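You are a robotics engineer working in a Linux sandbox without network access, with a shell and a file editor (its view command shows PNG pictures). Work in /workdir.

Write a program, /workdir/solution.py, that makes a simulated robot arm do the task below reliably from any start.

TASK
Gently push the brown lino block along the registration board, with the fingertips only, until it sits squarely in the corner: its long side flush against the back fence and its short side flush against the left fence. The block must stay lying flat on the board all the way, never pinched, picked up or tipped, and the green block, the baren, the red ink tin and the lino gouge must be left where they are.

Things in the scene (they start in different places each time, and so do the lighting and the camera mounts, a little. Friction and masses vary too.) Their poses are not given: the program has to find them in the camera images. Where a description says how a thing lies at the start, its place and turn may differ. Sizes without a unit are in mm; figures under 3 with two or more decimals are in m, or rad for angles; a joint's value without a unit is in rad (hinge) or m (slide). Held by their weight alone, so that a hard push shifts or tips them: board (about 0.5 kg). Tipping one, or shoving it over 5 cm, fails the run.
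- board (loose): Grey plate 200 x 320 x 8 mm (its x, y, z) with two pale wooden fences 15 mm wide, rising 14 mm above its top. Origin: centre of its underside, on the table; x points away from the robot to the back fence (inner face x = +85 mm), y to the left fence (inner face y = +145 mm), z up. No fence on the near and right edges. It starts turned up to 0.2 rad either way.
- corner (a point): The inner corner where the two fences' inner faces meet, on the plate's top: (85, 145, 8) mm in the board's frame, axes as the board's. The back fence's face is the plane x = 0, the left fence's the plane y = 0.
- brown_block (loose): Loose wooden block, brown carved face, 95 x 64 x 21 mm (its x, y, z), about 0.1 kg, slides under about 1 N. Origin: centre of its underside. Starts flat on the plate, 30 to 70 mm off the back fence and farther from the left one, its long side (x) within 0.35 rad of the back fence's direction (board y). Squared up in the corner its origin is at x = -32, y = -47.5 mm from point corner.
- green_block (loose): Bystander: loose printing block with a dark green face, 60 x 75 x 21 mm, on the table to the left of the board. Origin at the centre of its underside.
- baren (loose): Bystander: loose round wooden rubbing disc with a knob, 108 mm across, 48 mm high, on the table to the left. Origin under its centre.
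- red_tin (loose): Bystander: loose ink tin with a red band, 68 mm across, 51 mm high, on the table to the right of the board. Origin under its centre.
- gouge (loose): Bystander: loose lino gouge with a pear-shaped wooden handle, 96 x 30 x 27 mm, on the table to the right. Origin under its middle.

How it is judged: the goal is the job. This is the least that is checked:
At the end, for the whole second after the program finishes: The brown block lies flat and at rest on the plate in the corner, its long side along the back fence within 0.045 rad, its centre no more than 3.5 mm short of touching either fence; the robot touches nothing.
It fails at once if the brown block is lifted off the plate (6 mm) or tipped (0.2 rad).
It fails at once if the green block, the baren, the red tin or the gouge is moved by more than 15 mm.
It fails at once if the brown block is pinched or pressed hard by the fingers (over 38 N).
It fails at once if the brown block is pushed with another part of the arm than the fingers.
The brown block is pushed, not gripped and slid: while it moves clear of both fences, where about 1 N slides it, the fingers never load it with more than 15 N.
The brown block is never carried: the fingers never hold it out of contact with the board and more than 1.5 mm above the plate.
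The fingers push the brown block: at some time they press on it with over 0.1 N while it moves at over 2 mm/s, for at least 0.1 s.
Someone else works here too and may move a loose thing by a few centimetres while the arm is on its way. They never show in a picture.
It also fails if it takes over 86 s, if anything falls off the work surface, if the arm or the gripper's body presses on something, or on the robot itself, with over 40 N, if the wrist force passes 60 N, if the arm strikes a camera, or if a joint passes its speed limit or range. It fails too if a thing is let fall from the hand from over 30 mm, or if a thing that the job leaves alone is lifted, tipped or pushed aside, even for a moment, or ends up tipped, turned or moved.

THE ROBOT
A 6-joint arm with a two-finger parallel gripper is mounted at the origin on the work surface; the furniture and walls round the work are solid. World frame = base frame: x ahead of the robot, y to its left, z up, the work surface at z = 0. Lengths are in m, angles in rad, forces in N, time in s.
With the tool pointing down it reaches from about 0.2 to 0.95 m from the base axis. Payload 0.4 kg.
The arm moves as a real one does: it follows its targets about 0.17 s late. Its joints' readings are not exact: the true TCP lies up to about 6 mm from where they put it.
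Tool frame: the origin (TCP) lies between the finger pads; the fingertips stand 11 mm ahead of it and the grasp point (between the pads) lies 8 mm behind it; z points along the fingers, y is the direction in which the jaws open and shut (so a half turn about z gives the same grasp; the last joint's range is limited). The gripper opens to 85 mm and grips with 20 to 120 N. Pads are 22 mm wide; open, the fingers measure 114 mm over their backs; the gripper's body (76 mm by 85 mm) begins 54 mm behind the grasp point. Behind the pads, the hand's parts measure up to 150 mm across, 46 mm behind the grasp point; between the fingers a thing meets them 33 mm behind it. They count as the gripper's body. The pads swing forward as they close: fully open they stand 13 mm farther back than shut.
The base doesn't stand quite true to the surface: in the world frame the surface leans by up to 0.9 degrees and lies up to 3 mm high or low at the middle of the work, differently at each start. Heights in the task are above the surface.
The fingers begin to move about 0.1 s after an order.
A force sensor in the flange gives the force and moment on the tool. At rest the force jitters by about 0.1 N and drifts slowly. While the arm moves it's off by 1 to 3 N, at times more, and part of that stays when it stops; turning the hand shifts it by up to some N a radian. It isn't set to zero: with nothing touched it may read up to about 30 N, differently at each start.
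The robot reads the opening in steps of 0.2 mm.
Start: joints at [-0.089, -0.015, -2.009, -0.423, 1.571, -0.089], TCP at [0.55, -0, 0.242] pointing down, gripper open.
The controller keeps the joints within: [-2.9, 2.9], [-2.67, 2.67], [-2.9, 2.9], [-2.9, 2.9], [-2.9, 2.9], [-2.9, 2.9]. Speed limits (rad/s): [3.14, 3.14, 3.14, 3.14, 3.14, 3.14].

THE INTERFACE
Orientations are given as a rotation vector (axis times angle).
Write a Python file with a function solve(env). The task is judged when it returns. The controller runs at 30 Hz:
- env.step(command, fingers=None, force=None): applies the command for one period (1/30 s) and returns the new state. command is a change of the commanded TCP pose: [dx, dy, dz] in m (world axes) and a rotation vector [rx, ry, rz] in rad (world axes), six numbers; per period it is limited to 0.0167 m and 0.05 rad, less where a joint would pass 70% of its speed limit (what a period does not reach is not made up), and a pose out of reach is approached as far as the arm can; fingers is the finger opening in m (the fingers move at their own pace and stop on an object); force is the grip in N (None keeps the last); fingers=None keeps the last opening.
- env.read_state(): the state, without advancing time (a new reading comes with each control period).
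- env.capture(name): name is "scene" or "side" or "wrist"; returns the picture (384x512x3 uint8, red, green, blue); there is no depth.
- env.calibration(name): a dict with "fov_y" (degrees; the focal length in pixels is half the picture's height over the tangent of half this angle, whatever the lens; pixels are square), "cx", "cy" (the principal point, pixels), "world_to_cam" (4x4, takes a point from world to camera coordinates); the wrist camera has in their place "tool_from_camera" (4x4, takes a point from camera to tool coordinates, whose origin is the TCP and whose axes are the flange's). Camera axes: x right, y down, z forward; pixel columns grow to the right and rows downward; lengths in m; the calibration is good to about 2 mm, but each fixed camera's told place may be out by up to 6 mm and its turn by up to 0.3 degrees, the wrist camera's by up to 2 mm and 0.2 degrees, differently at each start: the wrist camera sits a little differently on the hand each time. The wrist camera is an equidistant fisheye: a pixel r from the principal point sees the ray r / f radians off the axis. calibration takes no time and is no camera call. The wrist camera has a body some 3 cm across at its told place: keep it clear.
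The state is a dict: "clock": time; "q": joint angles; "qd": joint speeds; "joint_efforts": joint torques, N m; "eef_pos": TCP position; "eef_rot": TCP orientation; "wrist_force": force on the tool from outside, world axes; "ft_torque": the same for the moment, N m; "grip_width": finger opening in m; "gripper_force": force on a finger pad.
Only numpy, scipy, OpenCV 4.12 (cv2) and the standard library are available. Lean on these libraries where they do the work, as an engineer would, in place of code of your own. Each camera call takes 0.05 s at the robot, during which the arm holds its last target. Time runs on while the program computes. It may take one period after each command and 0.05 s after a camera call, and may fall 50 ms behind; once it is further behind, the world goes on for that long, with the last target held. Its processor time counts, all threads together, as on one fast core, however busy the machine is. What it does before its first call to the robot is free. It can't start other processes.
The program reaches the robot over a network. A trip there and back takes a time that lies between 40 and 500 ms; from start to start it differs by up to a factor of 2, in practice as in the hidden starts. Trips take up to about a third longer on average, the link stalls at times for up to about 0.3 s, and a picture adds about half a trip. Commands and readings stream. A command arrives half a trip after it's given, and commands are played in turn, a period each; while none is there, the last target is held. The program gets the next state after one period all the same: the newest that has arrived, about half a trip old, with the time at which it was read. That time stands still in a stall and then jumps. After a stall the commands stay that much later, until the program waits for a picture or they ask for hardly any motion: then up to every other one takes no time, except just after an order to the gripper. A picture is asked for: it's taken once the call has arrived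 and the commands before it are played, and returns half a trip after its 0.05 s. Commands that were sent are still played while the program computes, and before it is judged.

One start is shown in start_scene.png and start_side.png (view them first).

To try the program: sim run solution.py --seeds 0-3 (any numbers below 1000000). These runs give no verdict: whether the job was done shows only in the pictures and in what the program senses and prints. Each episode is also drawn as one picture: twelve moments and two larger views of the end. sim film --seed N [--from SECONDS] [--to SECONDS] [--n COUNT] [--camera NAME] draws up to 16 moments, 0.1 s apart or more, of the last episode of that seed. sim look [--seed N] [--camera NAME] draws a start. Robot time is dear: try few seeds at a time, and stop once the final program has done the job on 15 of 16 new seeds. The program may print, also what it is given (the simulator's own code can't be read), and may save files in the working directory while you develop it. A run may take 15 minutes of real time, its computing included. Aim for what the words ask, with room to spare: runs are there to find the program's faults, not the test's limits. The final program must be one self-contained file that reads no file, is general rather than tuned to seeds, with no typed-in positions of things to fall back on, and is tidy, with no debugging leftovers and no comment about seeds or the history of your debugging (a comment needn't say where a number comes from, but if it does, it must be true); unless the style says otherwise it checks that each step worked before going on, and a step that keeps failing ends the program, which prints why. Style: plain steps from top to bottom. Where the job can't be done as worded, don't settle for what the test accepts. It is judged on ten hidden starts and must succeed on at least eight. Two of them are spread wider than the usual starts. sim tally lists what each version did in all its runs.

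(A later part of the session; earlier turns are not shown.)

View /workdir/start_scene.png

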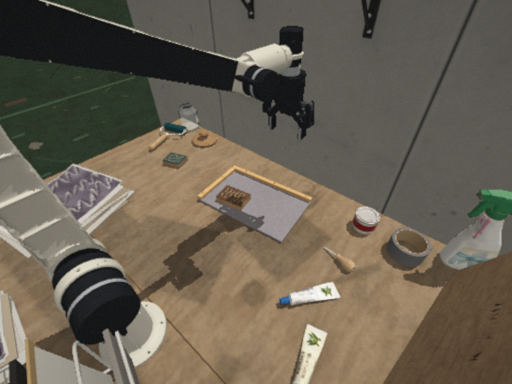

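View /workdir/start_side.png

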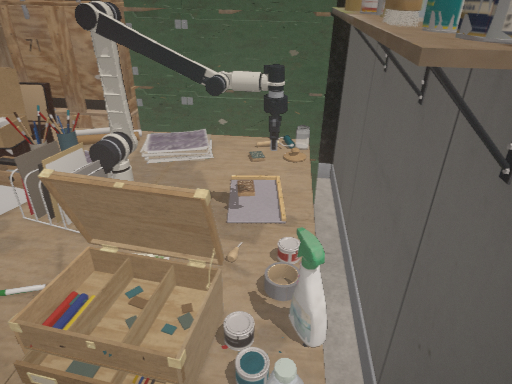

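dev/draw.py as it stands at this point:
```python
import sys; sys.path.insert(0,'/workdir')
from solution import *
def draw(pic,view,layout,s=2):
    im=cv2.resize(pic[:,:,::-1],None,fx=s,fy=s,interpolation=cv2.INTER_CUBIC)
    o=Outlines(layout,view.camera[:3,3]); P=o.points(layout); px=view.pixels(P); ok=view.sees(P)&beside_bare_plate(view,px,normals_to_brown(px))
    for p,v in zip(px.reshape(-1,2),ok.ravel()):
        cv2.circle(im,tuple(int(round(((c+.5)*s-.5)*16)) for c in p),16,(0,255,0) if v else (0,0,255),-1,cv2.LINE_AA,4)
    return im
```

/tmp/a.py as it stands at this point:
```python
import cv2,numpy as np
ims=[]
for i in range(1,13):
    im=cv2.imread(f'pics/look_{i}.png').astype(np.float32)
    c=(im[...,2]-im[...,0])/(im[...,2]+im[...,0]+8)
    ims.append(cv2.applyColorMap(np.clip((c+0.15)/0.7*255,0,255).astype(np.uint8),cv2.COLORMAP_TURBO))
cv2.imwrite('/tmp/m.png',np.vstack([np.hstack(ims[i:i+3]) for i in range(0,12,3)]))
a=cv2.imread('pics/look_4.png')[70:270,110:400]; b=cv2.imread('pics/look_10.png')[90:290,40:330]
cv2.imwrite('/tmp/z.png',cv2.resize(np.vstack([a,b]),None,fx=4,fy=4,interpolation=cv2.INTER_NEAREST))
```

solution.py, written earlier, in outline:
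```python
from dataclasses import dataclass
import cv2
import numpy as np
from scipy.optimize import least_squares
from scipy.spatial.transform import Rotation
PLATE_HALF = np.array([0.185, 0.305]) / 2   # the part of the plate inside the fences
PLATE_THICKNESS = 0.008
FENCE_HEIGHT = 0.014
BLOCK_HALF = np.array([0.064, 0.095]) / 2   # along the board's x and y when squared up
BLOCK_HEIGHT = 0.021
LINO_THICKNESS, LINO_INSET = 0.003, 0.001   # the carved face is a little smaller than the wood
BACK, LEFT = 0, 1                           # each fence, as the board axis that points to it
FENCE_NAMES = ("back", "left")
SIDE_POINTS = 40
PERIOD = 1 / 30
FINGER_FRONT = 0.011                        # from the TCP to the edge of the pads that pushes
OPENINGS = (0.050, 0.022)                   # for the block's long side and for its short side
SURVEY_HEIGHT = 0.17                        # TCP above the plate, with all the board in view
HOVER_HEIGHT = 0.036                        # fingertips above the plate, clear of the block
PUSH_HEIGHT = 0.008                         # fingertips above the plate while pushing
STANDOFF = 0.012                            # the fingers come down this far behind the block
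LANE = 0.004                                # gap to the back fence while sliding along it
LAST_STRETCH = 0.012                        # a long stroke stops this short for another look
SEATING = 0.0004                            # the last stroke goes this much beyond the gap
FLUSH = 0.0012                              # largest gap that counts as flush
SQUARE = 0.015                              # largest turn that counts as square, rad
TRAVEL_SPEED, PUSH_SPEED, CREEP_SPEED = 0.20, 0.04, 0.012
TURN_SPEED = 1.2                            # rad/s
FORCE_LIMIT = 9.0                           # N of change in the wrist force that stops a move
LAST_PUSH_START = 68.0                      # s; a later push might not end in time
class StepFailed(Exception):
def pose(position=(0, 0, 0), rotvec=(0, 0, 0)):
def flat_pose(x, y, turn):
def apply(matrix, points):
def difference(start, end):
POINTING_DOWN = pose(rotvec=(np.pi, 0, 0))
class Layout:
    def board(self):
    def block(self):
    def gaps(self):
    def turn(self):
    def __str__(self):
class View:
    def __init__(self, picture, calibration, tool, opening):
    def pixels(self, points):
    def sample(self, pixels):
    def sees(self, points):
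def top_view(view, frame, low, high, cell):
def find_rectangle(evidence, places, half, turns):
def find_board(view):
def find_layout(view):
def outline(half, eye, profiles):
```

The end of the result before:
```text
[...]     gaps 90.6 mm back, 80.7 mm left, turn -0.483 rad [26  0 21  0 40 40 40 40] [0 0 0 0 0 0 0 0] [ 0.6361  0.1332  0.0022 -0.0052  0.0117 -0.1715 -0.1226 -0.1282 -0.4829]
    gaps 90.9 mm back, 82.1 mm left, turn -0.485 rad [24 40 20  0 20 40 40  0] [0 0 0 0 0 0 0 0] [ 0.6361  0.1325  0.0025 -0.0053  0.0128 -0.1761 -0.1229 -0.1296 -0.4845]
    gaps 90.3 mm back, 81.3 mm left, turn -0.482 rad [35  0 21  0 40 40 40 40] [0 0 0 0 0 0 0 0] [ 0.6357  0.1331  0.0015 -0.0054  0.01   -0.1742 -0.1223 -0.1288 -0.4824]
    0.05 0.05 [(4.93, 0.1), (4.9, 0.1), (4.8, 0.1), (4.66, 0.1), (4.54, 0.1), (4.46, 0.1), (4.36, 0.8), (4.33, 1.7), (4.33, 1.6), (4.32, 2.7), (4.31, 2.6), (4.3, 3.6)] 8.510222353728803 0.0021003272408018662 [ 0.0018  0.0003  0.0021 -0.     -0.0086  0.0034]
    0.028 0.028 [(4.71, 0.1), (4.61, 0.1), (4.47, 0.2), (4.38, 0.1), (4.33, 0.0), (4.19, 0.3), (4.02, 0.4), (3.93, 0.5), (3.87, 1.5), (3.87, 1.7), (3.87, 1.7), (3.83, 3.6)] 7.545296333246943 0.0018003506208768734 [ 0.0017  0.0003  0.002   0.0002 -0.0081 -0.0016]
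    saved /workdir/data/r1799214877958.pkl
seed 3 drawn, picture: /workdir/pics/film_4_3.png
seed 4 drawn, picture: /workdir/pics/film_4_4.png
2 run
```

```bash
cd /workdir; cat > dev/ba2.py <<'E'
import sys,glob,pickle,time; sys.path.insert(0,'/workdir/dev')
from draw import *
import solution as S
np.set_printoptions(suppress=True,linewidth=220,precision=4)
for f in sys.argv[1:]:
    d=pickle.load(open(f,'rb')); print(f, d['cal']['fov_y'], np.array(d['cal']['tool_from_camera'])[:3,3])
    T=pose(d['log'][0][1]['eef_pos'],d['log'][0][1]['eef_rot']); k=0
    for pic,s,n in d['pics']:
        for c,_ in d['log'][k:n]:
            p=T[:3,3]+c[:3]; T=pose(rotvec=c[3:])@T; T[:3,3]=p
        k=n; print(s['eef_pos'],1000*difference(T,pose(s['eef_pos'],s['eef_rot'])),abs(s['qd']).max().round(4))
    V=[]
    for (i,g,a,k,r) in d['fits'][:9]:
        pic,s,_=d['pics'][i]; v=View(pic,d['cal'],pose(s['eef_pos'],s['eef_rot']),s['grip_width']); l=Layout(r)
        o=Outlines(l,v.camera[:3,3]); P=o.points(l); px=v.pixels(P); N=normals_to_brown(px)
        e,u=find_edges(v,px.reshape(-1,2),N.reshape(-1,2),3); u=u.reshape(8,-1)&v.sees(P)&beside_bare_plate(v,px,N)
        V.append((v,o,e.reshape(px.shape),N,u,v.focal,v.to_camera.copy()))
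    # layout 9, focal, base dx dy, top dx dy, bias, per view 6
    x0=np.r_[d['fits'][0][4],np.zeros(6+6*len(V))]; sig=np.r_[[.02]*9,.02,[.003]*4,.5,np.tile([.0004]*3+[.002]*3,len(V))]
    def res(x):
        out=[]
        for j,(v,o,e,N,u,f0,C) in enumerate(V):
            l=Layout(x[:9]); v.focal=f0*(1+x[9]); v.to_camera=pose(x[15+6*j:18+6*j],x[18+6*j:21+6*j])@C
            B=o.on_block.copy()
            for sd,nn in enumerate([(1,0),(0,1),(-1,0),(0,-1)]):
                B[sd,:,:2]+=np.array(nn)*x[(12 if B[sd,0,2]>.02 else 10)+sd%2]
            m=((e-v.pixels(np.vstack([apply(l.board,o.on_board),apply(l.block,B)])))*N).sum(-1)-x[14]
            out.append(m[u]/.3)
        return np.r_[np.concatenate(out),(x-x0)/sig]
    r=least_squares(res,x0,x_scale=sig,loss='soft_l1'); x=r.x
    print('layout',x[:9],'focal',x[9],'base',x[10:12]*1e3,'top',x[12:14]*1e3-1,'bias',x[14],'rms',r.fun.std()*.3); print(x[15:].reshape(-1,6)*1e3)
E
python3 dev/ba2.py data/r1799214883073.pkl data/r1799214877958.pkl
```

```text
data/r1799214883073.pkl 65.70646984690485 [ 0.0817 -0.0063 -0.1302]
[0.5479 0.0014 0.2397] [-0.0023 -0.0051  0.0457 -0.0236 -0.0772 -0.0086] 0.0016
[ 0.5188 -0.0048  0.1809] [ 2.1946 -1.39    2.9124 -1.9381 -7.783  -1.6243] 0.0037
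[ 0.52   -0.0565  0.0527] [ 2.2832 -1.4545  2.9516 -2.7166 -7.8544 -1.2288] 0.0133
[ 0.5197 -0.0567  0.0524] [ 2.0229 -1.6682  2.6183 -4.05   -6.9372 -1.169 ] 0.0023
[ 0.5743 -0.0552  0.0823] [ 1.7834 -1.3063  2.336  -1.2421 -6.9737 -1.8367] 0.0043
[ 0.4648 -0.058   0.0822] [ 2.2369 -1.5476  2.6345 -2.6403 -7.1467 -1.6941] 0.0029
[0.5225 0.0335 0.0628] [ 2.0188 -1.4719  2.6306 -1.423  -7.3339 -2.341 ] 0.0025
[ 0.5274 -0.1443  0.062 ] [ 2.6503  0.6614  2.6231 -1.1604 -7.7577  2.2171] 0.1879
[ 0.5269 -0.1465  0.0621] [ 2.1266 -1.5399  2.6931 -2.0472 -7.4678 -1.5672] 0.0036
[ 0.5763 -0.1254  0.0523] [ 2.0026 -1.6935  2.614   7.3078 -1.9969 -2.543 ] 0.0048
[ 0.5746 -0.055   0.0924] [ 2.1216 -1.0568  2.4219  8.5391 -2.0565 -1.4405] 0.0315
[ 0.5746 -0.0553  0.0926] [ 2.0521 -1.3694  2.5797  6.9917 -1.8773 -1.6011] 0.0018
[ 0.5065 -0.1159  0.0622] [ 2.4308 -0.4692  2.7295  6.8494 -2.1126  0.6789] 0.021
[ 0.5061 -0.1169  0.0621] [ 2.0716 -1.4985  2.6297  7.2736 -2.0385 -1.5742] 0.0016
[0.5652 0.086  0.0634] [ 1.7785 -1.572   2.7681 -0.6195 -7.73   -3.0026] 0.0066
[0.5657 0.0857 0.017 ] [ 2.1472 -1.4307  2.7295 -1.9997 -7.5482 -1.7644] 0.003
[0.5653 0.086  0.063 ] [ 1.9524 -1.5773  2.413  -1.9488 -6.9218 -1.9875] 0.0015
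[0.5662 0.0859 0.0202] [ 2.167  -1.4078  2.747  -2.0057 -7.5905 -1.7186] 0.0011
layout [ 0.6528  0.1503  0.0036  0.0069 -0.0073  0.024  -0.0841 -0.2013 -0.1886] focal -0.0010627931720212252 base [ 0.2546 -0.2788] top [-0.8006 -1.2507] bias -3.072894122887998e-05 rms 0.20089885287567205
[[ 0.1999 -0.2015  1.308  -1.1297  0.5942  0.5683]
 [ 1.0212 -0.2704 -0.2624  0.0707 -2.9367  0.4189]
 [ 0.3008 -0.962  -0.3841 -3.2929 -2.0913 -1.5864]
 [ 0.7298 -0.0567  0.3537  0.1703 -2.7272  0.4975]
 [ 1.0262  0.0336  0.2144 -0.3912 -0.5529  0.0307]
 [-0.9011 -0.9714 -1.1886 -0.7192  3.0847  1.9278]
 [-0.8653 -1.6217 -0.9657 -2.0817  2.8569 -1.2387]
 [-1.4202 -0.852  -0.2711 -1.2938  0.8991  1.4159]
 [-1.0399 -0.3151 -0.0596  1.0662  1.4127 -0.6676]]
data/r1799214877958.pkl 65.70646984690485 [ 0.0817 -0.0063 -0.1302]
[ 0.5492 -0.0005  0.2417] [ 0.0294  0.0034  0.0701 -0.0067 -0.1275  0.0057] 0.0014
[0.4715 0.01   0.1791] [ 1.2064  0.9642  1.1337  0.8591 -5.0251  1.2306] 0.0064
[0.4411 0.036  0.055 ] [ 1.1466  0.3839  1.1551  1.7714 -5.4678 -0.3021] 0.0036
[0.4947 0.0263 0.0835] [ 0.2425  0.1726  0.267   1.7742 -4.096  -0.9544] 0.0121
[0.4953 0.0263 0.0839] [ 0.8787  0.1581  0.7095  1.4058 -4.5544 -0.618 ] 0.0037
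[0.3873 0.0465 0.0853] [ 1.1383  1.183   0.8386  1.6385 -4.9188  1.8529] 0.0039
[0.4613 0.1238 0.064 ] [ 0.59    0.4137  0.6853  1.6547 -4.2106 -0.0418] 0.0038
[ 0.4302 -0.0534  0.065 ] [ 0.9493  0.424   0.7458  0.4758 -4.4412  0.8217] 0.0043
[ 0.4824 -0.0426  0.0544] [ 0.5806  0.3358  0.8149  4.6583  0.7639 -0.8871] 0.0066
[0.4953 0.0266 0.0937] [ 0.7224  0.4363  0.5016  4.2804  1.7572 -0.2233] 0.0098
[ 0.416  -0.0205  0.0652] [1.1493 0.284  0.9196 3.8807 1.0582 0.4488] 0.0049
[ 0.5068 -0.0921  0.0643] [ 0.4372  0.7674  0.8141  1.36   -5.1319  0.2207] 0.0099
[ 0.5086 -0.091   0.0186] [ 0.9641  0.4913  0.8506  1.2143 -4.8442  0.1691] 0.0014
[ 0.5072 -0.0923  0.0641] [ 0.8094  0.5523  0.5907  1.1086 -4.2839  0.2157] 0.0019
[ 0.5083 -0.091   0.0218] [ 0.9928  0.4825  0.8645  1.2056 -4.8799  0.1866] 0.0024
layout [ 0.6372  0.133   0.0015 -0.0014  0.0165 -0.1749 -0.1229 -0.1298 -0.4828] focal 0.0006219444728218764 base [ 0.4397 -0.0344] top [-0.7103 -1.1016] bias 0.19362729439036128 rms 0.19184571969777767
[[ 0.6572  0.0528  1.1292  0.8544  0.0961  0.8463]
 [ 0.4856 -0.4779  0.0395 -0.8595 -1.0639 -0.8798]
 [ 0.1254 -0.3809 -0.3078 -0.9295 -0.4674 -0.5601]
 [ 0.8901 -0.9622  0.0945 -3.6525 -0.2417  1.0278]
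 [ 1.5517  0.1731 -0.2804  4.341  -0.8673  0.5306]
 [-0.3067 -0.4476 -0.1063  0.902  -1.6553 -0.1099]
 [-0.4665 -1.5355 -0.8149 -3.4085  0.8405 -3.1306]
 [-0.7116 -1.1075 -0.4432 -7.7041 -0.9963  1.0459]
 [-0.8997 -0.9535  0.0158 -2.3424  0.003  -1.4601]]
```

```bash
cd /workdir; cat > dev/ba3.py <<'E'
import sys,glob,pickle,time; sys.path.insert(0,'/workdir/dev')
from draw import *
np.set_printoptions(suppress=True,linewidth=220,precision=3)
for f in sys.argv[1:]:
  for freef,freep in ((1,0),(0,1),(1,1)):
    d=pickle.load(open(f,'rb'))
    V=[]
    for (i,g,a,k,r) in d['fits']:
        pic,s,_=d['pics'][i]; v=View(pic,d['cal'],pose(s['eef_pos'],s['eef_rot']),s['grip_width']); l=Layout(r)
        o=Outlines(l,v.camera[:3,3]); P=o.points(l); px=v.pixels(P); N=normals_to_brown(px)
        e,u=find_edges(v,px.reshape(-1,2),N.reshape(-1,2),3); u=u.reshape(8,-1)&v.sees(P)&beside_bare_plate(v,px,N)
        V.append((v,o,e.reshape(px.shape),N,u,v.focal,v.to_camera.copy()))
    x0=np.r_[d['fits'][0][4],np.zeros(16+6*len(V))]
    sig=np.r_[[.02]*9,.02 if freef else 1e-6,[.003]*4,.5,[.005 if freep else 1e-7]*2,[.002]*2,[.002]*3,[.003]*3,np.tile([.0002]*3+[.001]*3,len(V))]
    def res(x):
        out=[]
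        for j,(v,o,e,N,u,f0,C) in enumerate(V):
            l=Layout(x[:9]); v.focal=f0*(1+x[9]); v.to_camera=pose(x[19:22],x[22:25])@pose(x[25+6*j:28+6*j],x[28+6*j:31+6*j])@C
            B=o.on_block.copy(); A=o.on_board.copy(); A[2,:,0]-=x[15]; A[3,:,1]-=x[16]
            for sd,nn in enumerate([(1,0),(0,1),(-1,0),(0,-1)]):
                B[sd,:,:2]+=np.array(nn)*x[(12 if B[sd,0,2]>.02 else 10)+sd%2]
            B[...,2]+=x[17]*(B[...,2]>.01); A[...,2]+=x[18]*(A[...,2]>.01)
            m=((e-v.pixels(np.vstack([apply(l.board,A),apply(l.block,B)])))*N).sum(-1)-x[14]
            out.append(m[u]/.7)
        return np.r_[np.concatenate(out),(x-x0)/sig]
    r=least_squares(res,x0,x_scale=sig); x=r.x
    print('z',(x[2]*1e3).round(2),'focal%',(x[9]*100).round(2),'base',x[10:12]*1e3,'top',x[12:14]*1e3-1,'bias',x[14].round(2),'plate',x[15:17]*1e3,'hts',x[17:19]*1e3,'mount',x[19:25]*1e3,'cost',round(r.cost))
E
python3 dev/ba3.py data/r1799214883073.pkl data/r1799214877958.pkl
```

```text
z 4.51 focal% -0.39 base [ 0.154 -0.355] top [-0.729 -1.228] bias -0.25 plate [-0. -0.] hts [-1.002 -0.   ] mount [ 0.658 -1.898 -0.889 -2.917 -3.153  3.186] cost 139
z 4.96 focal% -0.0 base [ 0.102 -0.5  ] top [-0.771 -1.344] bias -0.05 plate [-1.413 -2.211] hts [-0.905  0.   ] mount [ 0.48  -1.831 -0.726 -2.879 -3.37   3.046] cost 129
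z 5.32 focal% -0.24 base [ 0.145 -0.439] top [-0.726 -1.253] bias -0.04 plate [-1.25  -1.861] hts [-0.99 -0.  ] mount [ 0.465 -1.94  -0.736 -2.767 -3.159  3.159] cost 125
z 2.21 focal% -0.34 base [ 0.258 -0.25 ] top [-0.904 -1.221] bias -0.01 plate [-0. -0.] hts [-0.341 -0.   ] mount [ 0.254 -1.777 -1.441 -4.08  -2.986  4.137] cost 148
z 2.53 focal% -0.0 base [ 0.207 -0.377] top [-0.951 -1.357] bias 0.19 plate [-1.361 -2.184] hts [-0.235 -0.   ] mount [ 0.327 -1.871 -1.341 -3.571 -3.581  4.097] cost 137
z 2.98 focal% -0.2 base [ 0.248 -0.321] top [-0.88  -1.306] bias 0.21 plate [-1.282 -1.961] hts [-0.33  0.  ] mount [ 0.283 -2.007 -1.359 -3.817 -3.415  4.208] cost 135
```

```bash
cd /workdir; cat > solution.py <<'E'
"""Push the brown lino block into the corner of the registration board.

The wrist camera finds the board and the block by their outlines against the grey plate.
Two fingertips, side by side on one face of the block, then push it straight and square.
The board slides under a force too small to feel, so the block is never rubbed along a fence
for long, and each stroke up to a fence is only as long as the gap just measured.

The board's frame has its origin at the corner: x to the back fence, y to the left fence, z up.
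Poses are 4x4 matrices. Lengths are in m, angles in rad.
"""
from dataclasses import dataclass

import cv2
import numpy as np
from scipy.optimize import least_squares
from scipy.spatial.transform import Rotation

# The things
PLATE_HALF = np.array([0.185, 0.305]) / 2   # the part of the plate inside the fences
PLATE_THICKNESS = 0.008
FENCE_HEIGHT = 0.014
BLOCK_HALF = np.array([0.0646, 0.095]) / 2  # along the board's x and y, as the pictures show it
BLOCK_HEIGHT = 0.021
LINO_THICKNESS, LINO_INSET = 0.003, 0.001   # the carved face is a little smaller than the wood
BACK, LEFT = 0, 1                           # each fence, as the board axis that points to it
FENCE_NAMES = ("back", "left")

# The robot
PERIOD = 1 / 30
FINGER_FRONT = 0.011                        # from the TCP to the edge of the pads that pushes
OPENINGS = (0.050, 0.028)                   # on the block's long side and on its short side
TRAVEL_SPEED, PUSH_SPEED, CREEP_SPEED = 0.18, 0.035, 0.012
TURN_SPEED = 1.2
FORCE_LIMIT = 8.0                           # N of change in the wrist force that stops a move

# The pushing
SURVEY_HEIGHT = 0.17                        # TCP above the plate, with all the board in view
HOVER_HEIGHT = 0.033                        # fingertips above the plate, clear of the block
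PUSH_HEIGHT = 0.008                         # fingertips above the plate while pushing
STANDOFF = 0.012                            # the fingers come down this far behind the block
LANE = 0.004                                # gap to the back fence on the way to the left one
LAST_STRETCH = 0.012                        # a long stroke stops this short for another look
SEATING = 0.0004                            # the last stroke goes this much beyond the gap
FLUSH = 0.0012                              # largest gap that counts as flush
SQUARE = 0.015                              # largest turn that counts as square
ROUNDS = 5
LAST_PUSH_START = 68.0                      # s; a later push might not end in time


class StepFailed(Exception):
    """A step did not work; the message says why."""


# ---------------------------------------------------------------- geometry

def pose(position=(0, 0, 0), rotvec=(0, 0, 0)):
    matrix = np.eye(4)
    matrix[:3, :3] = cv2.Rodrigues(np.array(rotvec, float))[0]
    matrix[:3, 3] = position
    return matrix


def flat_pose(x, y, turn):
    return pose((x, y, 0), (0, 0, turn))


def apply(matrix, points):
    return points @ matrix[:3, :3].T + matrix[:3, 3]


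def difference(start, end):
    """The shift and the rotation vector, in world axes, that lead from one pose to another."""
    turn = Rotation.from_matrix(end[:3, :3] @ start[:3, :3].T).as_rotvec()
    return np.concatenate([end[:3, 3] - start[:3, 3], turn])


def fingertip(opening):
    """How far the fingertips reach beyond the TCP (found by touching the plate)."""
    return 0.0143 - 0.013 * (opening / 0.085) ** 2


POINTING_DOWN = pose(rotvec=(np.pi, 0, 0))


@dataclass
class Layout:
    """The board's position and rotation vector, then the block's x, y and turn on the board."""
    values: np.ndarray

    @property
    def board(self):
        return pose(self.values[:3], self.values[3:6])

    @property
    def block(self):
        return self.board @ flat_pose(*self.values[6:])

    @property
    def gaps(self):
        """How far the block's centre has still to go to the back and to the left fence."""
        return -self.values[6:8] - BLOCK_HALF

    @property
    def turn(self):
        return self.values[8]

    @property
    def seated(self):
        return self.gaps.max() < FLUSH and abs(self.turn) < SQUARE

    def squared(self, fence, gap):
        """The same layout with the block square and at the given gap from a fence."""
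        values = self.values.copy()
        values[6 + fence], values[8] = -BLOCK_HALF[fence] - gap, 0
        return Layout(values)

    def __str__(self):
        back, left = 1000 * self.gaps
        return f"gaps {back:.1f} mm back, {left:.1f} mm left, turn {self.turn:.3f} rad"


# ---------------------------------------------------------------- seeing

class View:
    """A wrist picture as a map of warmth (red over blue), in which shadows all but vanish:
    the grey plate is low, and the brown block, fences and table are high."""

    def __init__(self, picture, calibration, tool, opening):
        red, _, blue = cv2.split(picture.astype(np.float32))
        self.warmth = (red - blue) / (red + blue + 8)
        self.focal = picture.shape[0] / 2 / np.tan(np.radians(calibration["fov_y"]) / 2)
        self.centre = np.array([calibration["cx"], calibration["cy"]])
        self.mount = np.array(calibration["tool_from_camera"])
        self.camera = tool @ self.mount
        self.to_camera = np.linalg.inv(self.camera)
        self.opening = opening

    def pixels(self, points):
        rays = apply(self.to_camera, points)
        off_axis = np.linalg.norm(rays[..., :2], axis=-1, keepdims=True) + 1e-12
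        angle = np.arctan2(off_axis, rays[..., 2:])
        return self.centre + self.focal * angle * rays[..., :2] / off_axis

    def sample(self, pixels):
        return cv2.remap(self.warmth, pixels.astype(np.float32), None, cv2.INTER_LINEAR,
                         borderMode=cv2.BORDER_REPLICATE)

    def sees(self, points):
        """Which points lie in the picture and not behind a wedge that covers the hand."""
        pixels = self.pixels(points)
        framed = ((pixels > 4) & (pixels < np.array(self.warmth.shape[::-1]) - 5)).all(axis=-1)
        eye = self.mount[:3, 3]
        rays = apply(self.mount @ self.to_camera, points) - eye
        beyond = eye[0] + rays[..., 0] < FINGER_FRONT / 2
        at_fingers = eye + rays * (FINGER_FRONT - eye[0]) / np.minimum(rays[..., :1], -1e-6)
        up_the_finger = fingertip(self.opening) - at_fingers[..., 2]
        half_width = self.opening / 2 + 0.016 + 0.7 * up_the_finger
        return framed & ~(beyond & (up_the_finger > 0) & (abs(at_fingers[..., 1]) < half_width))


def top_view(view, frame, low, high, cell):
    """The warmth over a rectangle of a frame's xy plane, where it is seen, and the cells' xy."""
    x, y = np.meshgrid(*(np.arange(a, b, cell) for a, b in zip(low, high)), indexing="ij")
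    points = apply(frame, np.dstack([x, y, np.zeros_like(x)]))
    return view.sample(view.pixels(points)), view.sees(points), np.dstack([x, y])


def find_rectangle(evidence, places, half, turns):
    """The x, y and turn of the rectangle best lined with positive and ringed with negative."""
    cell, band = places[1, 0, 0] - places[0, 0, 0], 0.012
    reach = int((np.hypot(*half) + band) / cell)
    x, y = np.mgrid[-reach:reach + 1, -reach:reach + 1] * cell
    best_score, best = -np.inf, None
    for turn in turns:
        cos, sin = np.cos(turn), np.sin(turn)
        depth = np.minimum(half[0] - abs(cos * x + sin * y), half[1] - abs(cos * y - sin * x))
        template = np.clip(depth / cell, -1, 1) * np.clip((band - abs(depth)) / cell, 0, 1)
        scores = cv2.filter2D(evidence.astype(np.float32), -1, template.astype(np.float32),
                              borderType=cv2.BORDER_CONSTANT)
        _, score, _, (column, row) = cv2.minMaxLoc(scores)
        if score > best_score:
            best_score, best = score, (*places[row, column], turn)
    return best


def find_board(view):
    """The rough pose of the board, searched for over the table below the camera."""
    below = view.camera[:2, 3]
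    level = pose((0, 0, PLATE_THICKNESS))
    warmth, seen, places = top_view(view, level, below - (0.4, 0.45), below + (0.2, 0.45), 0.004)
    greyness = np.clip((np.median(warmth[seen]) - warmth) / 0.1 - 1, -1, 1)
    middle = find_rectangle(greyness * seen, places, PLATE_HALF, np.arange(-0.6, 0.61, 0.04))
    return level @ flat_pose(*middle) @ flat_pose(*PLATE_HALF, 0)


def find_layout(view):
    """The rough layout, from a view of the whole board."""
    board = find_board(view)
    level = board @ pose((0, 0, FENCE_HEIGHT))
    warmth, seen, places = top_view(view, level, 0.004 - 2 * PLATE_HALF, (-0.004, -0.004), 0.002)
    brownness = np.clip((warmth - np.median(warmth)) / 0.1 - 1, -1, 1)
    block = find_rectangle(brownness * seen, places, BLOCK_HALF, np.arange(-1.56, 1.57, 0.06))
    return Layout(np.concatenate([difference(np.eye(4), board), block]))


def outline(half, eye, profiles):
    """Points around a rectangle, on its sides +x, +y, -x, -y in turn. A side's profile lists its
    edges as (outset, height), after min or max: take the one that looks innermost or outermost."""
    points = []
    for side, (x, y) in enumerate([(1, 0), (0, 1), (-1, 0), (0, -1)]):
        out, along = half[side % 2], half[1 - side % 2] - 0.005
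        pick, edges = profiles[side]
        ahead = out - eye[0] * x - eye[1] * y
        outset, height = pick(edges, key=lambda edge: (ahead + edge[0]) / (eye[2] - edge[1]))
        middle = ((out + outset) * x, (out + outset) * y, height)
        points.append(middle + np.outer(np.linspace(-along, along, 40), (-y, x, 0)))
    return np.array(points)


class Outlines:
    """The lines where grey meets brown, as seen from one place. Sides 0 to 3 are the plate's
    (the back and the left fence, the near and the right edge), 4 to 7 the block's."""

    def __init__(self, layout, eye):
        fence = min, [(0, 0), (0, FENCE_HEIGHT)]
        rim = max, [(0, 0), (0, -PLATE_THICKNESS)]
        block = max, [(0, 0), (0, BLOCK_HEIGHT - LINO_THICKNESS), (-LINO_INSET, BLOCK_HEIGHT)]
        middle = flat_pose(*-PLATE_HALF, 0)
        eye_over_plate = apply(np.linalg.inv(layout.board @ middle), eye)
        self.on_board = apply(middle, outline(PLATE_HALF, eye_over_plate, [fence, fence, rim, rim]))
        self.on_block = outline(BLOCK_HALF, apply(np.linalg.inv(layout.block), eye), 4 * [block])

    def points(self, layout):
        return np.vstack([apply(layout.board, self.on_board), apply(layout.block, self.on_block)])


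def normals_to_brown(pixels):
    """Unit normals of the outlines in the picture: out of the plate and into the block."""
    normals = np.gradient(pixels, axis=1)[..., ::-1] * (-1, 1)
    normals[4:] *= -1
    return normals / np.linalg.norm(normals, axis=-1, keepdims=True)


def beside_bare_plate(view, pixels, normals):
    """Which outline points should have a strip of plate in view on their grey side."""
    bare = np.zeros(view.warmth.shape, np.uint8)
    cv2.fillPoly(bare, [pixels[:4].reshape(-1, 2).round().astype(np.int32)], 1)
    cv2.fillPoly(bare, [pixels[4:].reshape(-1, 2).round().astype(np.int32)], 0)
    return cv2.remap(bare, (pixels - 6 * normals).astype(np.float32), None, cv2.INTER_NEAREST) > 0


def find_edges(view, pixels, normals, reach):
    """The strongest step from grey to brown within reach of each pixel along its normal,
    and whether it is a clear one."""
    offsets = np.arange(-reach - 3, reach + 3.1, 0.5)
    lines = pixels[..., None, :] + offsets[:, None] * normals[..., None, :]
    profiles = view.sample(lines.reshape(-1, len(offsets), 2))
    kernel = np.array([[-0.1, -0.15, -0.25, -0.3, -0.2, 0, 0.2, 0.3, 0.25, 0.15, 0.1]])
    steps = cv2.filter2D(profiles, -1, kernel)
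    rows, peak = np.arange(len(steps)), 6 + steps[:, 6:-6].argmax(axis=1)
    before, top, after = (steps[rows, peak + i] for i in (-1, 0, 1))
    offset = offsets[peak] + 0.25 * (after - before) / np.maximum(2 * top - before - after, 1e-6)
    rise = profiles[rows, peak + 6] - profiles[rows, peak - 6]
    clear = (top > 0.1) & (rise > 0.1) & (top >= np.maximum(before, after))
    shape = pixels.shape[:-1]
    return pixels + np.where(clear, offset, 0).reshape(*shape, 1) * normals, clear.reshape(shape)


def fit_layout(view, guess, level_doubt):
    """Fit the outlines to the picture; level_doubt scales how freely the board's height and lean
    may change. Returns the layout and, per side, how many points should show and how many do."""
    doubt = np.array([0.005, 0.005, 0.001, 0.002, 0.002, 0.02, 0.01, 0.01, 0.2])
    doubt[2:5] *= level_doubt
    layout = guess
    for reach in (18, 8, 4):
        outlines = Outlines(layout, view.camera[:3, 3])
        points = outlines.points(layout)
        pixels = view.pixels(points)
        normals = normals_to_brown(pixels)
        expected = view.sees(points) & beside_bare_plate(view, pixels, normals)
        edges, clear = find_edges(view, pixels, normals, reach)

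        def misses(values):
            return ((view.pixels(outlines.points(Layout(values))) - edges) * normals).sum(axis=-1)

        def residuals(values):
            miss = misses(values)[expected & clear]
            capped = miss / np.hypot(1, miss / (reach / 3))
            return np.concatenate([capped, (values - guess.values) / doubt])

        layout = Layout(least_squares(residuals, layout.values, x_scale=doubt, max_nfev=15).x)
    found = expected & clear & (abs(misses(layout.values)) < 1.5)
    return layout, expected.sum(axis=1), found.sum(axis=1)


def outlines_match(expected, found):
    """Whether most of the plate's outline and of the block's showed where the fit put them."""
    plate = found[:4].sum() >= max(8, 0.7 * expected[:4].sum())
    block = found[4:].sum() >= max(40, 0.8 * expected[4:].sum())
    return plate and block


# ---------------------------------------------------------------- moving

class Robot:
    def __init__(self, env):
        self.env = env
        self.calibration = env.calibration("wrist")
        self.state = env.read_state()
        self.opening = self.state["grip_width"]
        self.target = self.tool
        self.finger_front = FINGER_FRONT    # as this camera sees it; measured while pushing
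        self.fingers_down = False

    @property
    def tool(self):
        return pose(self.state["eef_pos"], self.state["eef_rot"])

    @property
    def force(self):
        """The wrist force in tool axes, in which the sensor's offset stays put."""
        return self.tool[:3, :3].T @ self.state["wrist_force"]

    def step(self, command):
        self.state = self.env.step(command, fingers=self.opening)
        position = self.target[:3, 3] + command[:3]
        self.target = pose(rotvec=command[3:]) @ self.target
        self.target[:3, 3] = position

    def move(self, goal, speed, guarded=False):
        """Go straight to a pose, starting and stopping softly. If guarded, turn back from a knock."""
        start, force = self.target, self.force
        change = difference(start, goal)
        duration = max(np.linalg.norm(change[:3]) / speed, np.linalg.norm(change[3:]) / TURN_SPEED)
        shares = np.convolve(np.ones(int(duration / PERIOD) + 1), np.hanning(12)[1:-1])
        for share in shares / shares.sum():
            self.step(share * change)
            if guarded and np.linalg.norm(self.force - force) > FORCE_LIMIT:
                self.move(start, TRAVEL_SPEED / 2)
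                raise StepFailed("the fingers met something that does not give way")

    def look(self):
        """Take a wrist picture with the arm at rest, and steer on from where the arm says it is."""
        for _ in range(6):
            for _ in range(14):
                self.step(np.zeros(6))
            picture = self.env.capture("wrist")
            self.state = self.env.read_state()
            arrived = np.linalg.norm(difference(self.tool, self.target)[:3]) < 0.015
            if arrived and np.abs(self.state["qd"]).max() < 0.012:
                self.target = self.tool
                return View(picture, self.calibration, self.tool, self.state["grip_width"])
        raise StepFailed("the arm did not come to rest at its target")

    def withdraw(self):
        """If the fingers are down, back them off the block and then lift them clear of it."""
        if self.fingers_down:
            self.move(self.target @ pose((-0.006, 0, 0)), PUSH_SPEED)
            self.move(pose((0, 0, HOVER_HEIGHT)) @ self.target, TRAVEL_SPEED / 2)
            self.fingers_down = False


# ---------------------------------------------------------------- the steps

def survey(robot):
    """Look down on the whole board and find the layout afresh."""
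    for _ in range(3):
        above = robot.board @ pose((-PLATE_HALF[0] - 0.05, -PLATE_HALF[1], SURVEY_HEIGHT))
        robot.move(above @ POINTING_DOWN, TRAVEL_SPEED)
        view = robot.look()
        layout, expected, found = fit_layout(view, find_layout(view), level_doubt=5)
        robot.board = find_board(view)
        if outlines_match(expected, found) and found[:4].min() >= 10:
            print(f"{robot.state['clock']:.1f} s: seen from above: {layout}")
            return layout
    raise StepFailed("the board and the block were not found")


def look_closely(robot, layout):
    """Measure the layout from close by, where it should be nearly as given."""
    layout, expected, found = fit_layout(robot.look(), layout, level_doubt=1)
    if not outlines_match(expected, found):
        raise StepFailed("the block or the board is not where it was expected")
    return layout


def behind(robot, layout, fence, standoff, height):
    """The tool pose with the fingertips square to the face that is pushed towards a fence."""
    back = BLOCK_HALF[fence] + robot.finger_front + standoff
    facing = layout.block @ flat_pose(0, 0, fence * np.pi / 2)
    return facing @ pose((-back, 0, height + fingertip(OPENINGS[fence]))) @ POINTING_DOWN


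def face_distance(robot, layout, fence):
    """How far ahead of the TCP the pushed face lies."""
    return (np.linalg.inv(robot.tool) @ layout.block)[0, 3] - BLOCK_HALF[fence]


def stroke(robot, layout, fence, goal, gap, speed):
    """Move the fingers to a goal that leaves the block at most a gap from a fence, and look."""
    robot.move(goal, speed, guarded=True)
    after = look_closely(robot, layout.squared(fence, min(gap, layout.gaps[fence])))
    if after.gaps[fence] < layout.gaps[fence] - 0.003:
        robot.finger_front = face_distance(robot, after, fence)
    return after


def push(robot, layout, fence, gap):
    """Push the block square to a fence, until the given gap is left."""
    if robot.state["clock"] > LAST_PUSH_START:
        raise StepFailed("there is no time for another push")

    # Hover behind the block, check that it is still there, and come down.
    robot.opening = OPENINGS[fence]
    robot.move(behind(robot, layout, fence, STANDOFF, HOVER_HEIGHT), TRAVEL_SPEED)
    layout = look_closely(robot, layout)
    robot.move(behind(robot, layout, fence, STANDOFF, HOVER_HEIGHT), PUSH_SPEED)
    robot.move(behind(robot, layout, fence, STANDOFF, PUSH_HEIGHT), PUSH_SPEED, guarded=True)
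    robot.fingers_down = True

    # The long stroke: meet the block squarely, then straighten it on the way to the fence.
    if layout.gaps[fence] > LAST_STRETCH:
        robot.move(behind(robot, layout, fence, 0.002, PUSH_HEIGHT), PUSH_SPEED, guarded=True)
    goal = behind(robot, layout.squared(fence, LAST_STRETCH), fence, 0, PUSH_HEIGHT)
    layout = stroke(robot, layout, fence, goal, LAST_STRETCH, PUSH_SPEED)

    # The last stretch: creep on by just the room that the camera shows.
    for _ in range(2):
        slack = face_distance(robot, layout, fence) - robot.finger_front
        length = slack + layout.gaps[fence] - gap + SEATING
        goal = pose(length * layout.board[:3, fence]) @ robot.target
        layout = stroke(robot, layout, fence, goal, gap, CREEP_SPEED)
        if layout.gaps[fence] < gap + FLUSH:
            print(f"{robot.state['clock']:.1f} s: pushed {FENCE_NAMES[fence]}: {layout}")
            robot.withdraw()
            return layout
    raise StepFailed(f"the block stopped short of the {FENCE_NAMES[fence]} fence: {layout}")


def solve(env):
    robot = Robot(env)
    robot.board = find_board(robot.look())
    trouble = None
    for _ in range(ROUNDS):
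        try:
            # 1. Find the board and the block. After the pushes, this is the check of the result.
            layout = survey(robot)
            if layout.seated:
                print("Done: the block sits squarely in the corner.")
                return
            trouble = f"the block is not seated: {layout}"

            # 2. Square the block up and bring it near the back fence, then slide it to the left one.
            if layout.gaps[LEFT] > FLUSH:
                if layout.gaps[BACK] > 2 * LANE or abs(layout.turn) > 3 * SQUARE:
                    layout = push(robot, layout, BACK, LANE)
                layout = push(robot, layout, LEFT, 0)

            # 3. Seat it against the back fence.
            if not layout.seated:
                push(robot, layout, BACK, 0)
        except StepFailed as failure:
            trouble = failure
            print(f"{robot.state['clock']:.1f} s: {failure}")
            robot.withdraw()
            if robot.state["clock"] > LAST_PUSH_START:
                break
    print(f"Giving up: {trouble}")
E
cat > dev/rec.py <<'E'

# ---- recorder (development only)
import pickle as _pk, time as _t
_solve=solve
class _Env:
    def __init__(s,e): s.e=e; s.log=[]; s.pics=[]
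    def step(s,c,fingers=None,force=None):
        r=s.e.step(c,fingers=fingers,force=force); s.log.append((np.array(c),r)); return r
    def capture(s,n):
        p=s.e.capture(n); s.pics.append((p,s.e.read_state(),len(s.log))); return p
    def __getattr__(s,k): return getattr(s.e,k)
_fits=[]
_fit=fit_layout
def fit_layout(view,guess,*a,**k):
    r=_fit(view,guess,*a,**k); _fits.append((len(_E.pics)-1,guess.values.copy(),a,k,r[0].values.copy()))
    l=r[0]; b=(view.mount@view.to_camera@l.block)[:3,3]*1000; v=l.values
    print('   %.1f'%_E.pics[-1][1]['clock'],'g %.1f %.1f t %.3f'%(*(l.gaps*1000),l.turn),'| B %.1f %.1f %.1f y %.3f'%(*(v[:3]*1000),v[5]),'| blk %.1f %.1f %.1f'%tuple(b),*r[1],'miss',*(r[1]-r[2]))
    return r
def solve(env):
    global _E
    _E=e=_Env(env); _fits.clear()
    try: _solve(e)
    finally:
        f=f'/workdir/data/r{int(_t.time()*1000)}.pkl'; print('saved',f)
        _pk.dump(dict(log=e.log,pics=e.pics,cal=env.calibration('wrist'),fits=_fits),open(f,'wb'))
E
cat solution.py dev/rec.py > dev/inst.py; sim run dev/inst.py --seeds 1-4
```

```text
seed 1: ran (35.66 s, 0.53 s of it while the program computed)
  peaks (forces smoothed over 0.04 s; joint_speed as a share of its limit): {'wrist_N': 1.9, 'joint_speed': 0.41}
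  printed:
       2.7 g 92.0 71.8 t -0.090 | B 570.8 280.6 0.6 y 0.171 | blk 14.1 -31.2 176.5 40 40 40 40 40 40 40 40 miss 0 0 0 0 0 0 0 0
    2.7 s: seen from above: gaps 92.0 mm back, 71.8 mm left, turn -0.090 rad
       4.8 g 92.1 72.0 t -0.089 | B 571.4 280.3 1.0 y 0.171 | blk 55.7 0.8 42.2 0 37 32 35 40 40 40 40 miss 0 0 0 0 0 0 0 0
       10.3 g 11.5 72.7 t 0.000 | B 570.8 281.1 1.3 y 0.171 | blk 43.5 -0.2 17.1 37 26 0 16 40 40 40 40 miss 0 0 0 0 0 0 0 0
       12.1 g 3.6 72.8 t 0.001 | B 570.8 281.2 1.2 y 0.171 | blk 43.5 -0.2 17.1 30 25 0 16 40 40 40 40 miss 0 0 0 0 0 0 0 0
    12.1 s: pushed back: gaps 3.6 mm back, 72.8 mm left, turn 0.001 rad
       15.7 g 3.9 73.7 t 0.001 | B 569.6 280.7 0.6 y 0.171 | blk 70.5 -1.6 46.6 5 0 31 0 0 40 40 40 miss 0 0 0 0 0 0 0 0
       20.6 g 3.8 7.6 t 0.004 | B 569.7 277.9 0.9 y 0.170 | blk 58.5 -0.2 20.6 0 40 23 0 0 40 40 40 miss 0 0 0 0 0 0 0 0
       22.4 g 3.8 0.9 t 0.003 | B 569.5 278.2 0.9 y 0.171 | blk 58.4 -0.4 20.5 0 25 22 0 0 0 40 40 miss 0 0 0 0 0 0 0 0
    22.4 s: pushed left: gaps 3.8 mm back, 0.9 mm left, turn 0.003 rad
       26.0 g 3.6 1.0 t 0.002 | B 570.2 279.7 1.1 y 0.173 | blk 56.3 -1.1 42.8 18 5 3 3 7 0 40 40 miss 0 0 0 0 0 0 0 0
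       28.6 g 3.5 0.6 t 0.001 | B 570.8 279.7 1.7 y 0.172 | blk 52.5 0.1 17.0 17 1 0 0 37 0 39 40 miss 0 0 0 0 0 0 0 0
       30.8 g 0.1 0.7 t 0.000 | B 572.0 279.9 1.7 y 0.168 | blk 43.8 -0.4 17.0 14 0 0 0 0 0 39 40 miss 1 0 0 0 0 0 0 0
    30.8 s: pushed back: gaps 0.1 mm back, 0.7 mm left, turn 0.000 rad
       34.0 g 0.8 0.9 t 0.004 | B 572.3 280.9 1.4 y 0.167 | blk 109.3 -106.2 176.1 27 26 40 40 0 0 40 40 miss 0 0 0 0 0 0 0 0
    34.0 s: seen from above: gaps 0.8 mm back, 0.9 mm left, turn 0.004 rad
    Done: the block sits squarely in the corner.
    saved /workdir/data/r1799215148272.pkl
seed 2: ran (37.42 s, 0.53 s of it while the program computed)
  peaks (forces smoothed over 0.04 s; joint_speed as a share of its limit): {'wrist_N': 1.91, 'joint_speed': 0.41}
  printed:
       3.1 g 75.2 111.5 t -0.466 | B 566.6 260.3 2.2 y -0.174 | blk 33.7 3.4 179.1 40 40 40 40 40 40 40 40 miss 0 0 0 0 0 0 0 0
    3.1 s: seen from above: gaps 75.2 mm back, 111.5 mm left, turn -0.466 rad
       5.3 g 75.6 111.6 t -0.468 | B 566.9 260.8 3.0 y -0.173 | blk 55.0 -0.2 42.0 18 31 17 25 40 40 40 40 miss 0 0 0 0 0 0 0 0
       10.2 g 12.0 112.8 t -0.002 | B 566.5 261.9 3.4 y -0.174 | blk 42.8 0.2 17.2 40 31 0 28 40 40 40 40 miss 0 0 0 0 0 0 0 0
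       12.0 g 3.5 112.8 t -0.002 | B 566.4 261.9 3.4 y -0.174 | blk 42.8 0.2 17.3 32 29 0 26 39 40 40 40 miss 2 0 0 0 0 0 0 0
    12.0 s: pushed back: gaps 3.5 mm back, 112.8 mm left, turn -0.002 rad
       15.7 g 4.1 114.2 t 0.000 | B 568.5 261.3 2.5 y -0.176 | blk 67.9 1.5 46.9 4 0 30 0 0 40 40 40 miss 0 0 0 0 0 0 0 0
       21.9 g 4.4 10.5 t -0.004 | B 567.1 260.2 3.1 y -0.174 | blk 57.9 -1.1 20.1 1 40 23 0 0 40 40 40 miss 0 0 0 0 0 0 0 0
       23.9 g 4.8 0.7 t -0.005 | B 566.9 260.1 3.1 y -0.174 | blk 57.7 -2.2 20.1 0 24 22 0 0 0 40 40 miss 0 0 0 0 0 0 0 0
    23.9 s: pushed left: gaps 4.8 mm back, 0.7 mm left, turn -0.005 rad
       27.6 g 4.1 0.6 t -0.008 | B 565.1 260.3 3.4 y -0.174 | blk 52.9 0.5 43.7 20 5 3 3 37 0 40 40 miss 0 0 0 0 0 0 0 0
       30.2 g 4.0 0.5 t -0.006 | B 565.8 260.4 4.1 y -0.174 | blk 51.7 -0.7 15.9 27 1 0 0 38 0 39 40 miss 0 0 0 0 0 0 0 0
       32.5 g 0.1 0.4 t -0.000 | B 567.0 260.3 4.1 y -0.177 | blk 43.1 -0.8 15.9 14 0 0 0 0 0 39 40 miss 1 0 0 0 0 0 0 0
    32.5 s: pushed back: gaps 0.1 mm back, 0.4 mm left, turn -0.000 rad
       35.8 g 0.8 0.8 t 0.001 | B 567.5 261.5 2.7 y -0.178 | blk 113.1 -101.9 175.7 27 26 40 40 0 0 39 40 miss 0 0 0 0 0 0 1 0
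    35.8 s: seen from above: gaps 0.8 mm back, 0.8 mm left, turn 0.001 rad
    Done: the block sits squarely in the corner.
    saved /workdir/data/r1799215150199.pkl
seed 3: ran (39.26 s, 0.53 s of it while the program computed)
  peaks (forces smoothed over 0.04 s; joint_speed as a share of its limit): {'wrist_N': 1.83, 'joint_speed': 0.4}
  printed:
       2.4 g 51.8 153.9 t -0.189 | B 652.3 149.9 1.9 y 0.024 | blk 53.0 49.1 181.0 40 40 40 40 40 40 40 40 miss 0 0 0 0 0 0 0 0
    2.4 s: seen from above: gaps 51.8 mm back, 153.9 mm left, turn -0.189 rad
       5.4 g 52.0 154.0 t -0.189 | B 653.4 150.0 3.2 y 0.024 | blk 56.2 -0.3 41.5 22 24 3 38 40 40 40 40 miss 0 0 0 0 0 0 0 0
       9.9 g 10.4 154.3 t 0.000 | B 653.0 150.4 3.7 y 0.024 | blk 44.5 0.0 17.4 35 11 0 24 40 40 40 40 miss 0 0 0 0 0 0 0 0
       11.6 g 3.5 154.3 t 0.000 | B 652.9 150.4 3.8 y 0.024 | blk 44.5 0.0 17.3 30 12 0 22 40 40 40 40 miss 0 0 0 0 0 0 0 0
    11.6 s: pushed back: gaps 3.5 mm back, 154.3 mm left, turn 0.000 rad
       16.3 g 4.2 153.7 t 0.001 | B 652.9 150.6 3.4 y 0.022 | blk 72.4 -1.0 46.2 6 0 25 15 0 40 40 40 miss 0 0 0 0 0 0 0 0
       23.6 g 2.6 11.7 t -0.002 | B 651.4 150.3 2.7 y 0.023 | blk 59.3 0.4 21.5 1 40 24 0 0 40 40 40 miss 0 0 0 0 0 0 0 0
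       25.8 g 2.2 0.3 t -0.002 | B 651.3 150.3 2.7 y 0.022 | blk 59.3 0.3 21.8 0 25 22 0 0 0 40 40 miss 0 0 0 0 0 0 0 0
    25.8 s: pushed left: gaps 2.2 mm back, 0.3 mm left, turn -0.002 rad
       29.5 g 1.9 0.5 t -0.002 | B 651.3 149.6 2.6 y 0.025 | blk 56.5 1.2 42.7 18 5 3 2 0 0 40 40 miss 0 0 0 0 0 0 0 0
       32.1 g 1.8 0.9 t -0.004 | B 651.5 150.0 2.6 y 0.027 | blk 54.6 0.0 17.7 15 2 0 0 0 0 39 40 miss 1 0 0 0 0 0 0 0
       34.3 g 0.5 1.0 t -0.000 | B 652.7 150.0 2.6 y 0.022 | blk 44.2 0.1 17.7 14 0 0 0 0 0 39 40 miss 1 0 0 0 0 0 0 0
    34.3 s: pushed back: gaps 0.5 mm back, 1.0 mm left, turn -0.000 rad
       37.6 g 0.9 0.5 t -0.002 | B 653.5 150.4 2.0 y 0.021 | blk 112.0 -102.7 176.2 28 26 40 40 0 0 39 40 miss 0 0 0 0 0 0 1 0
    37.6 s: seen from above: gaps 0.9 mm back, 0.5 mm left, turn -0.002 rad
    Done: the block sits squarely in the corner.
    saved /workdir/data/r1799215152048.pkl
seed 4: ran (35.39 s, 0.5 s of it while the program computed)
  peaks (forces smoothed over 0.04 s; joint_speed as a share of its limit): {'wrist_N': 1.58, 'joint_speed': 0.41}
  printed:
       2.4 g 90.6 82.6 t -0.483 | B 637.4 133.0 1.2 y -0.175 | blk 18.1 -19.3 175.7 40 40 40 40 40 40 40 40 miss 0 0 0 0 0 0 0 0
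    2.4 s: seen from above: gaps 90.6 mm back, 82.6 mm left, turn -0.483 rad
       4.5 g 90.7 82.9 t -0.483 | B 637.8 132.2 1.9 y -0.175 | blk 55.8 0.1 41.8 12 34 25 19 40 40 40 40 miss 0 0 0 0 0 0 0 0
       9.8 g 10.4 84.6 t -0.000 | B 637.7 133.8 2.0 y -0.175 | blk 44.6 -0.7 17.3 39 28 0 21 40 40 40 40 miss 0 0 0 0 0 0 0 0
       11.4 g 3.8 83.2 t 0.002 | B 637.7 134.0 1.9 y -0.175 | blk 44.6 -0.6 17.3 35 26 0 20 40 40 40 40 miss 0 0 0 0 0 0 0 0
    11.4 s: pushed back: gaps 3.8 mm back, 83.2 mm left, turn 0.002 rad
       15.1 g 4.0 82.3 t 0.004 | B 636.8 134.2 1.2 y -0.176 | blk 73.3 -1.5 46.8 5 0 30 0 0 40 40 40 miss 0 0 0 0 0 0 0 0
       20.2 g 3.2 12.1 t 0.001 | B 636.3 134.1 1.5 y -0.176 | blk 59.5 0.3 20.5 1 40 23 0 0 40 40 40 miss 0 0 0 0 0 0 0 0
       22.3 g 3.2 0.5 t 0.001 | B 636.2 135.1 1.5 y -0.174 | blk 59.5 0.2 20.5 0 25 22 0 0 0 40 40 miss 0 0 0 0 0 0 0 0
    22.3 s: pushed left: gaps 3.2 mm back, 0.5 mm left, turn 0.001 rad
       25.9 g 3.4 0.7 t -0.001 | B 637.0 133.8 1.4 y -0.172 | blk 57.4 2.6 43.1 18 5 4 2 0 0 40 40 miss 0 0 0 0 0 0 0 0
       28.5 g 3.0 0.6 t 0.000 | B 637.4 133.8 2.0 y -0.173 | blk 53.4 -1.3 17.0 15 1 0 0 4 0 39 40 miss 0 0 0 0 0 0 0 0
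       30.6 g 0.2 0.5 t 0.000 | B 638.5 133.7 2.0 y -0.175 | blk 44.7 -1.4 17.0 14 0 0 0 0 0 39 40 miss 1 0 0 0 0 0 0 0
    30.6 s: pushed back: gaps 0.2 mm back, 0.5 mm left, turn 0.000 rad
       33.8 g 0.6 0.6 t -0.002 | B 638.9 134.3 2.0 y -0.176 | blk 112.0 -105.2 175.3 28 26 40 40 0 0 38 40 miss 0 0 0 0 0 0 0 0
    33.8 s: seen from above: gaps 0.6 mm back, 0.6 mm left, turn -0.002 rad
    Done: the block sits squarely in the corner.
    saved /workdir/data/r1799215149884.pkl
seed 1 drawn, picture: /workdir/pics/film_8_1.png
seed 2 drawn, picture: /workdir/pics/film_8_2.png
seed 3 drawn, picture: /workdir/pics/film_8_3.png
seed 4 drawn, picture: /workdir/pics/film_8_4.png
4 run
```

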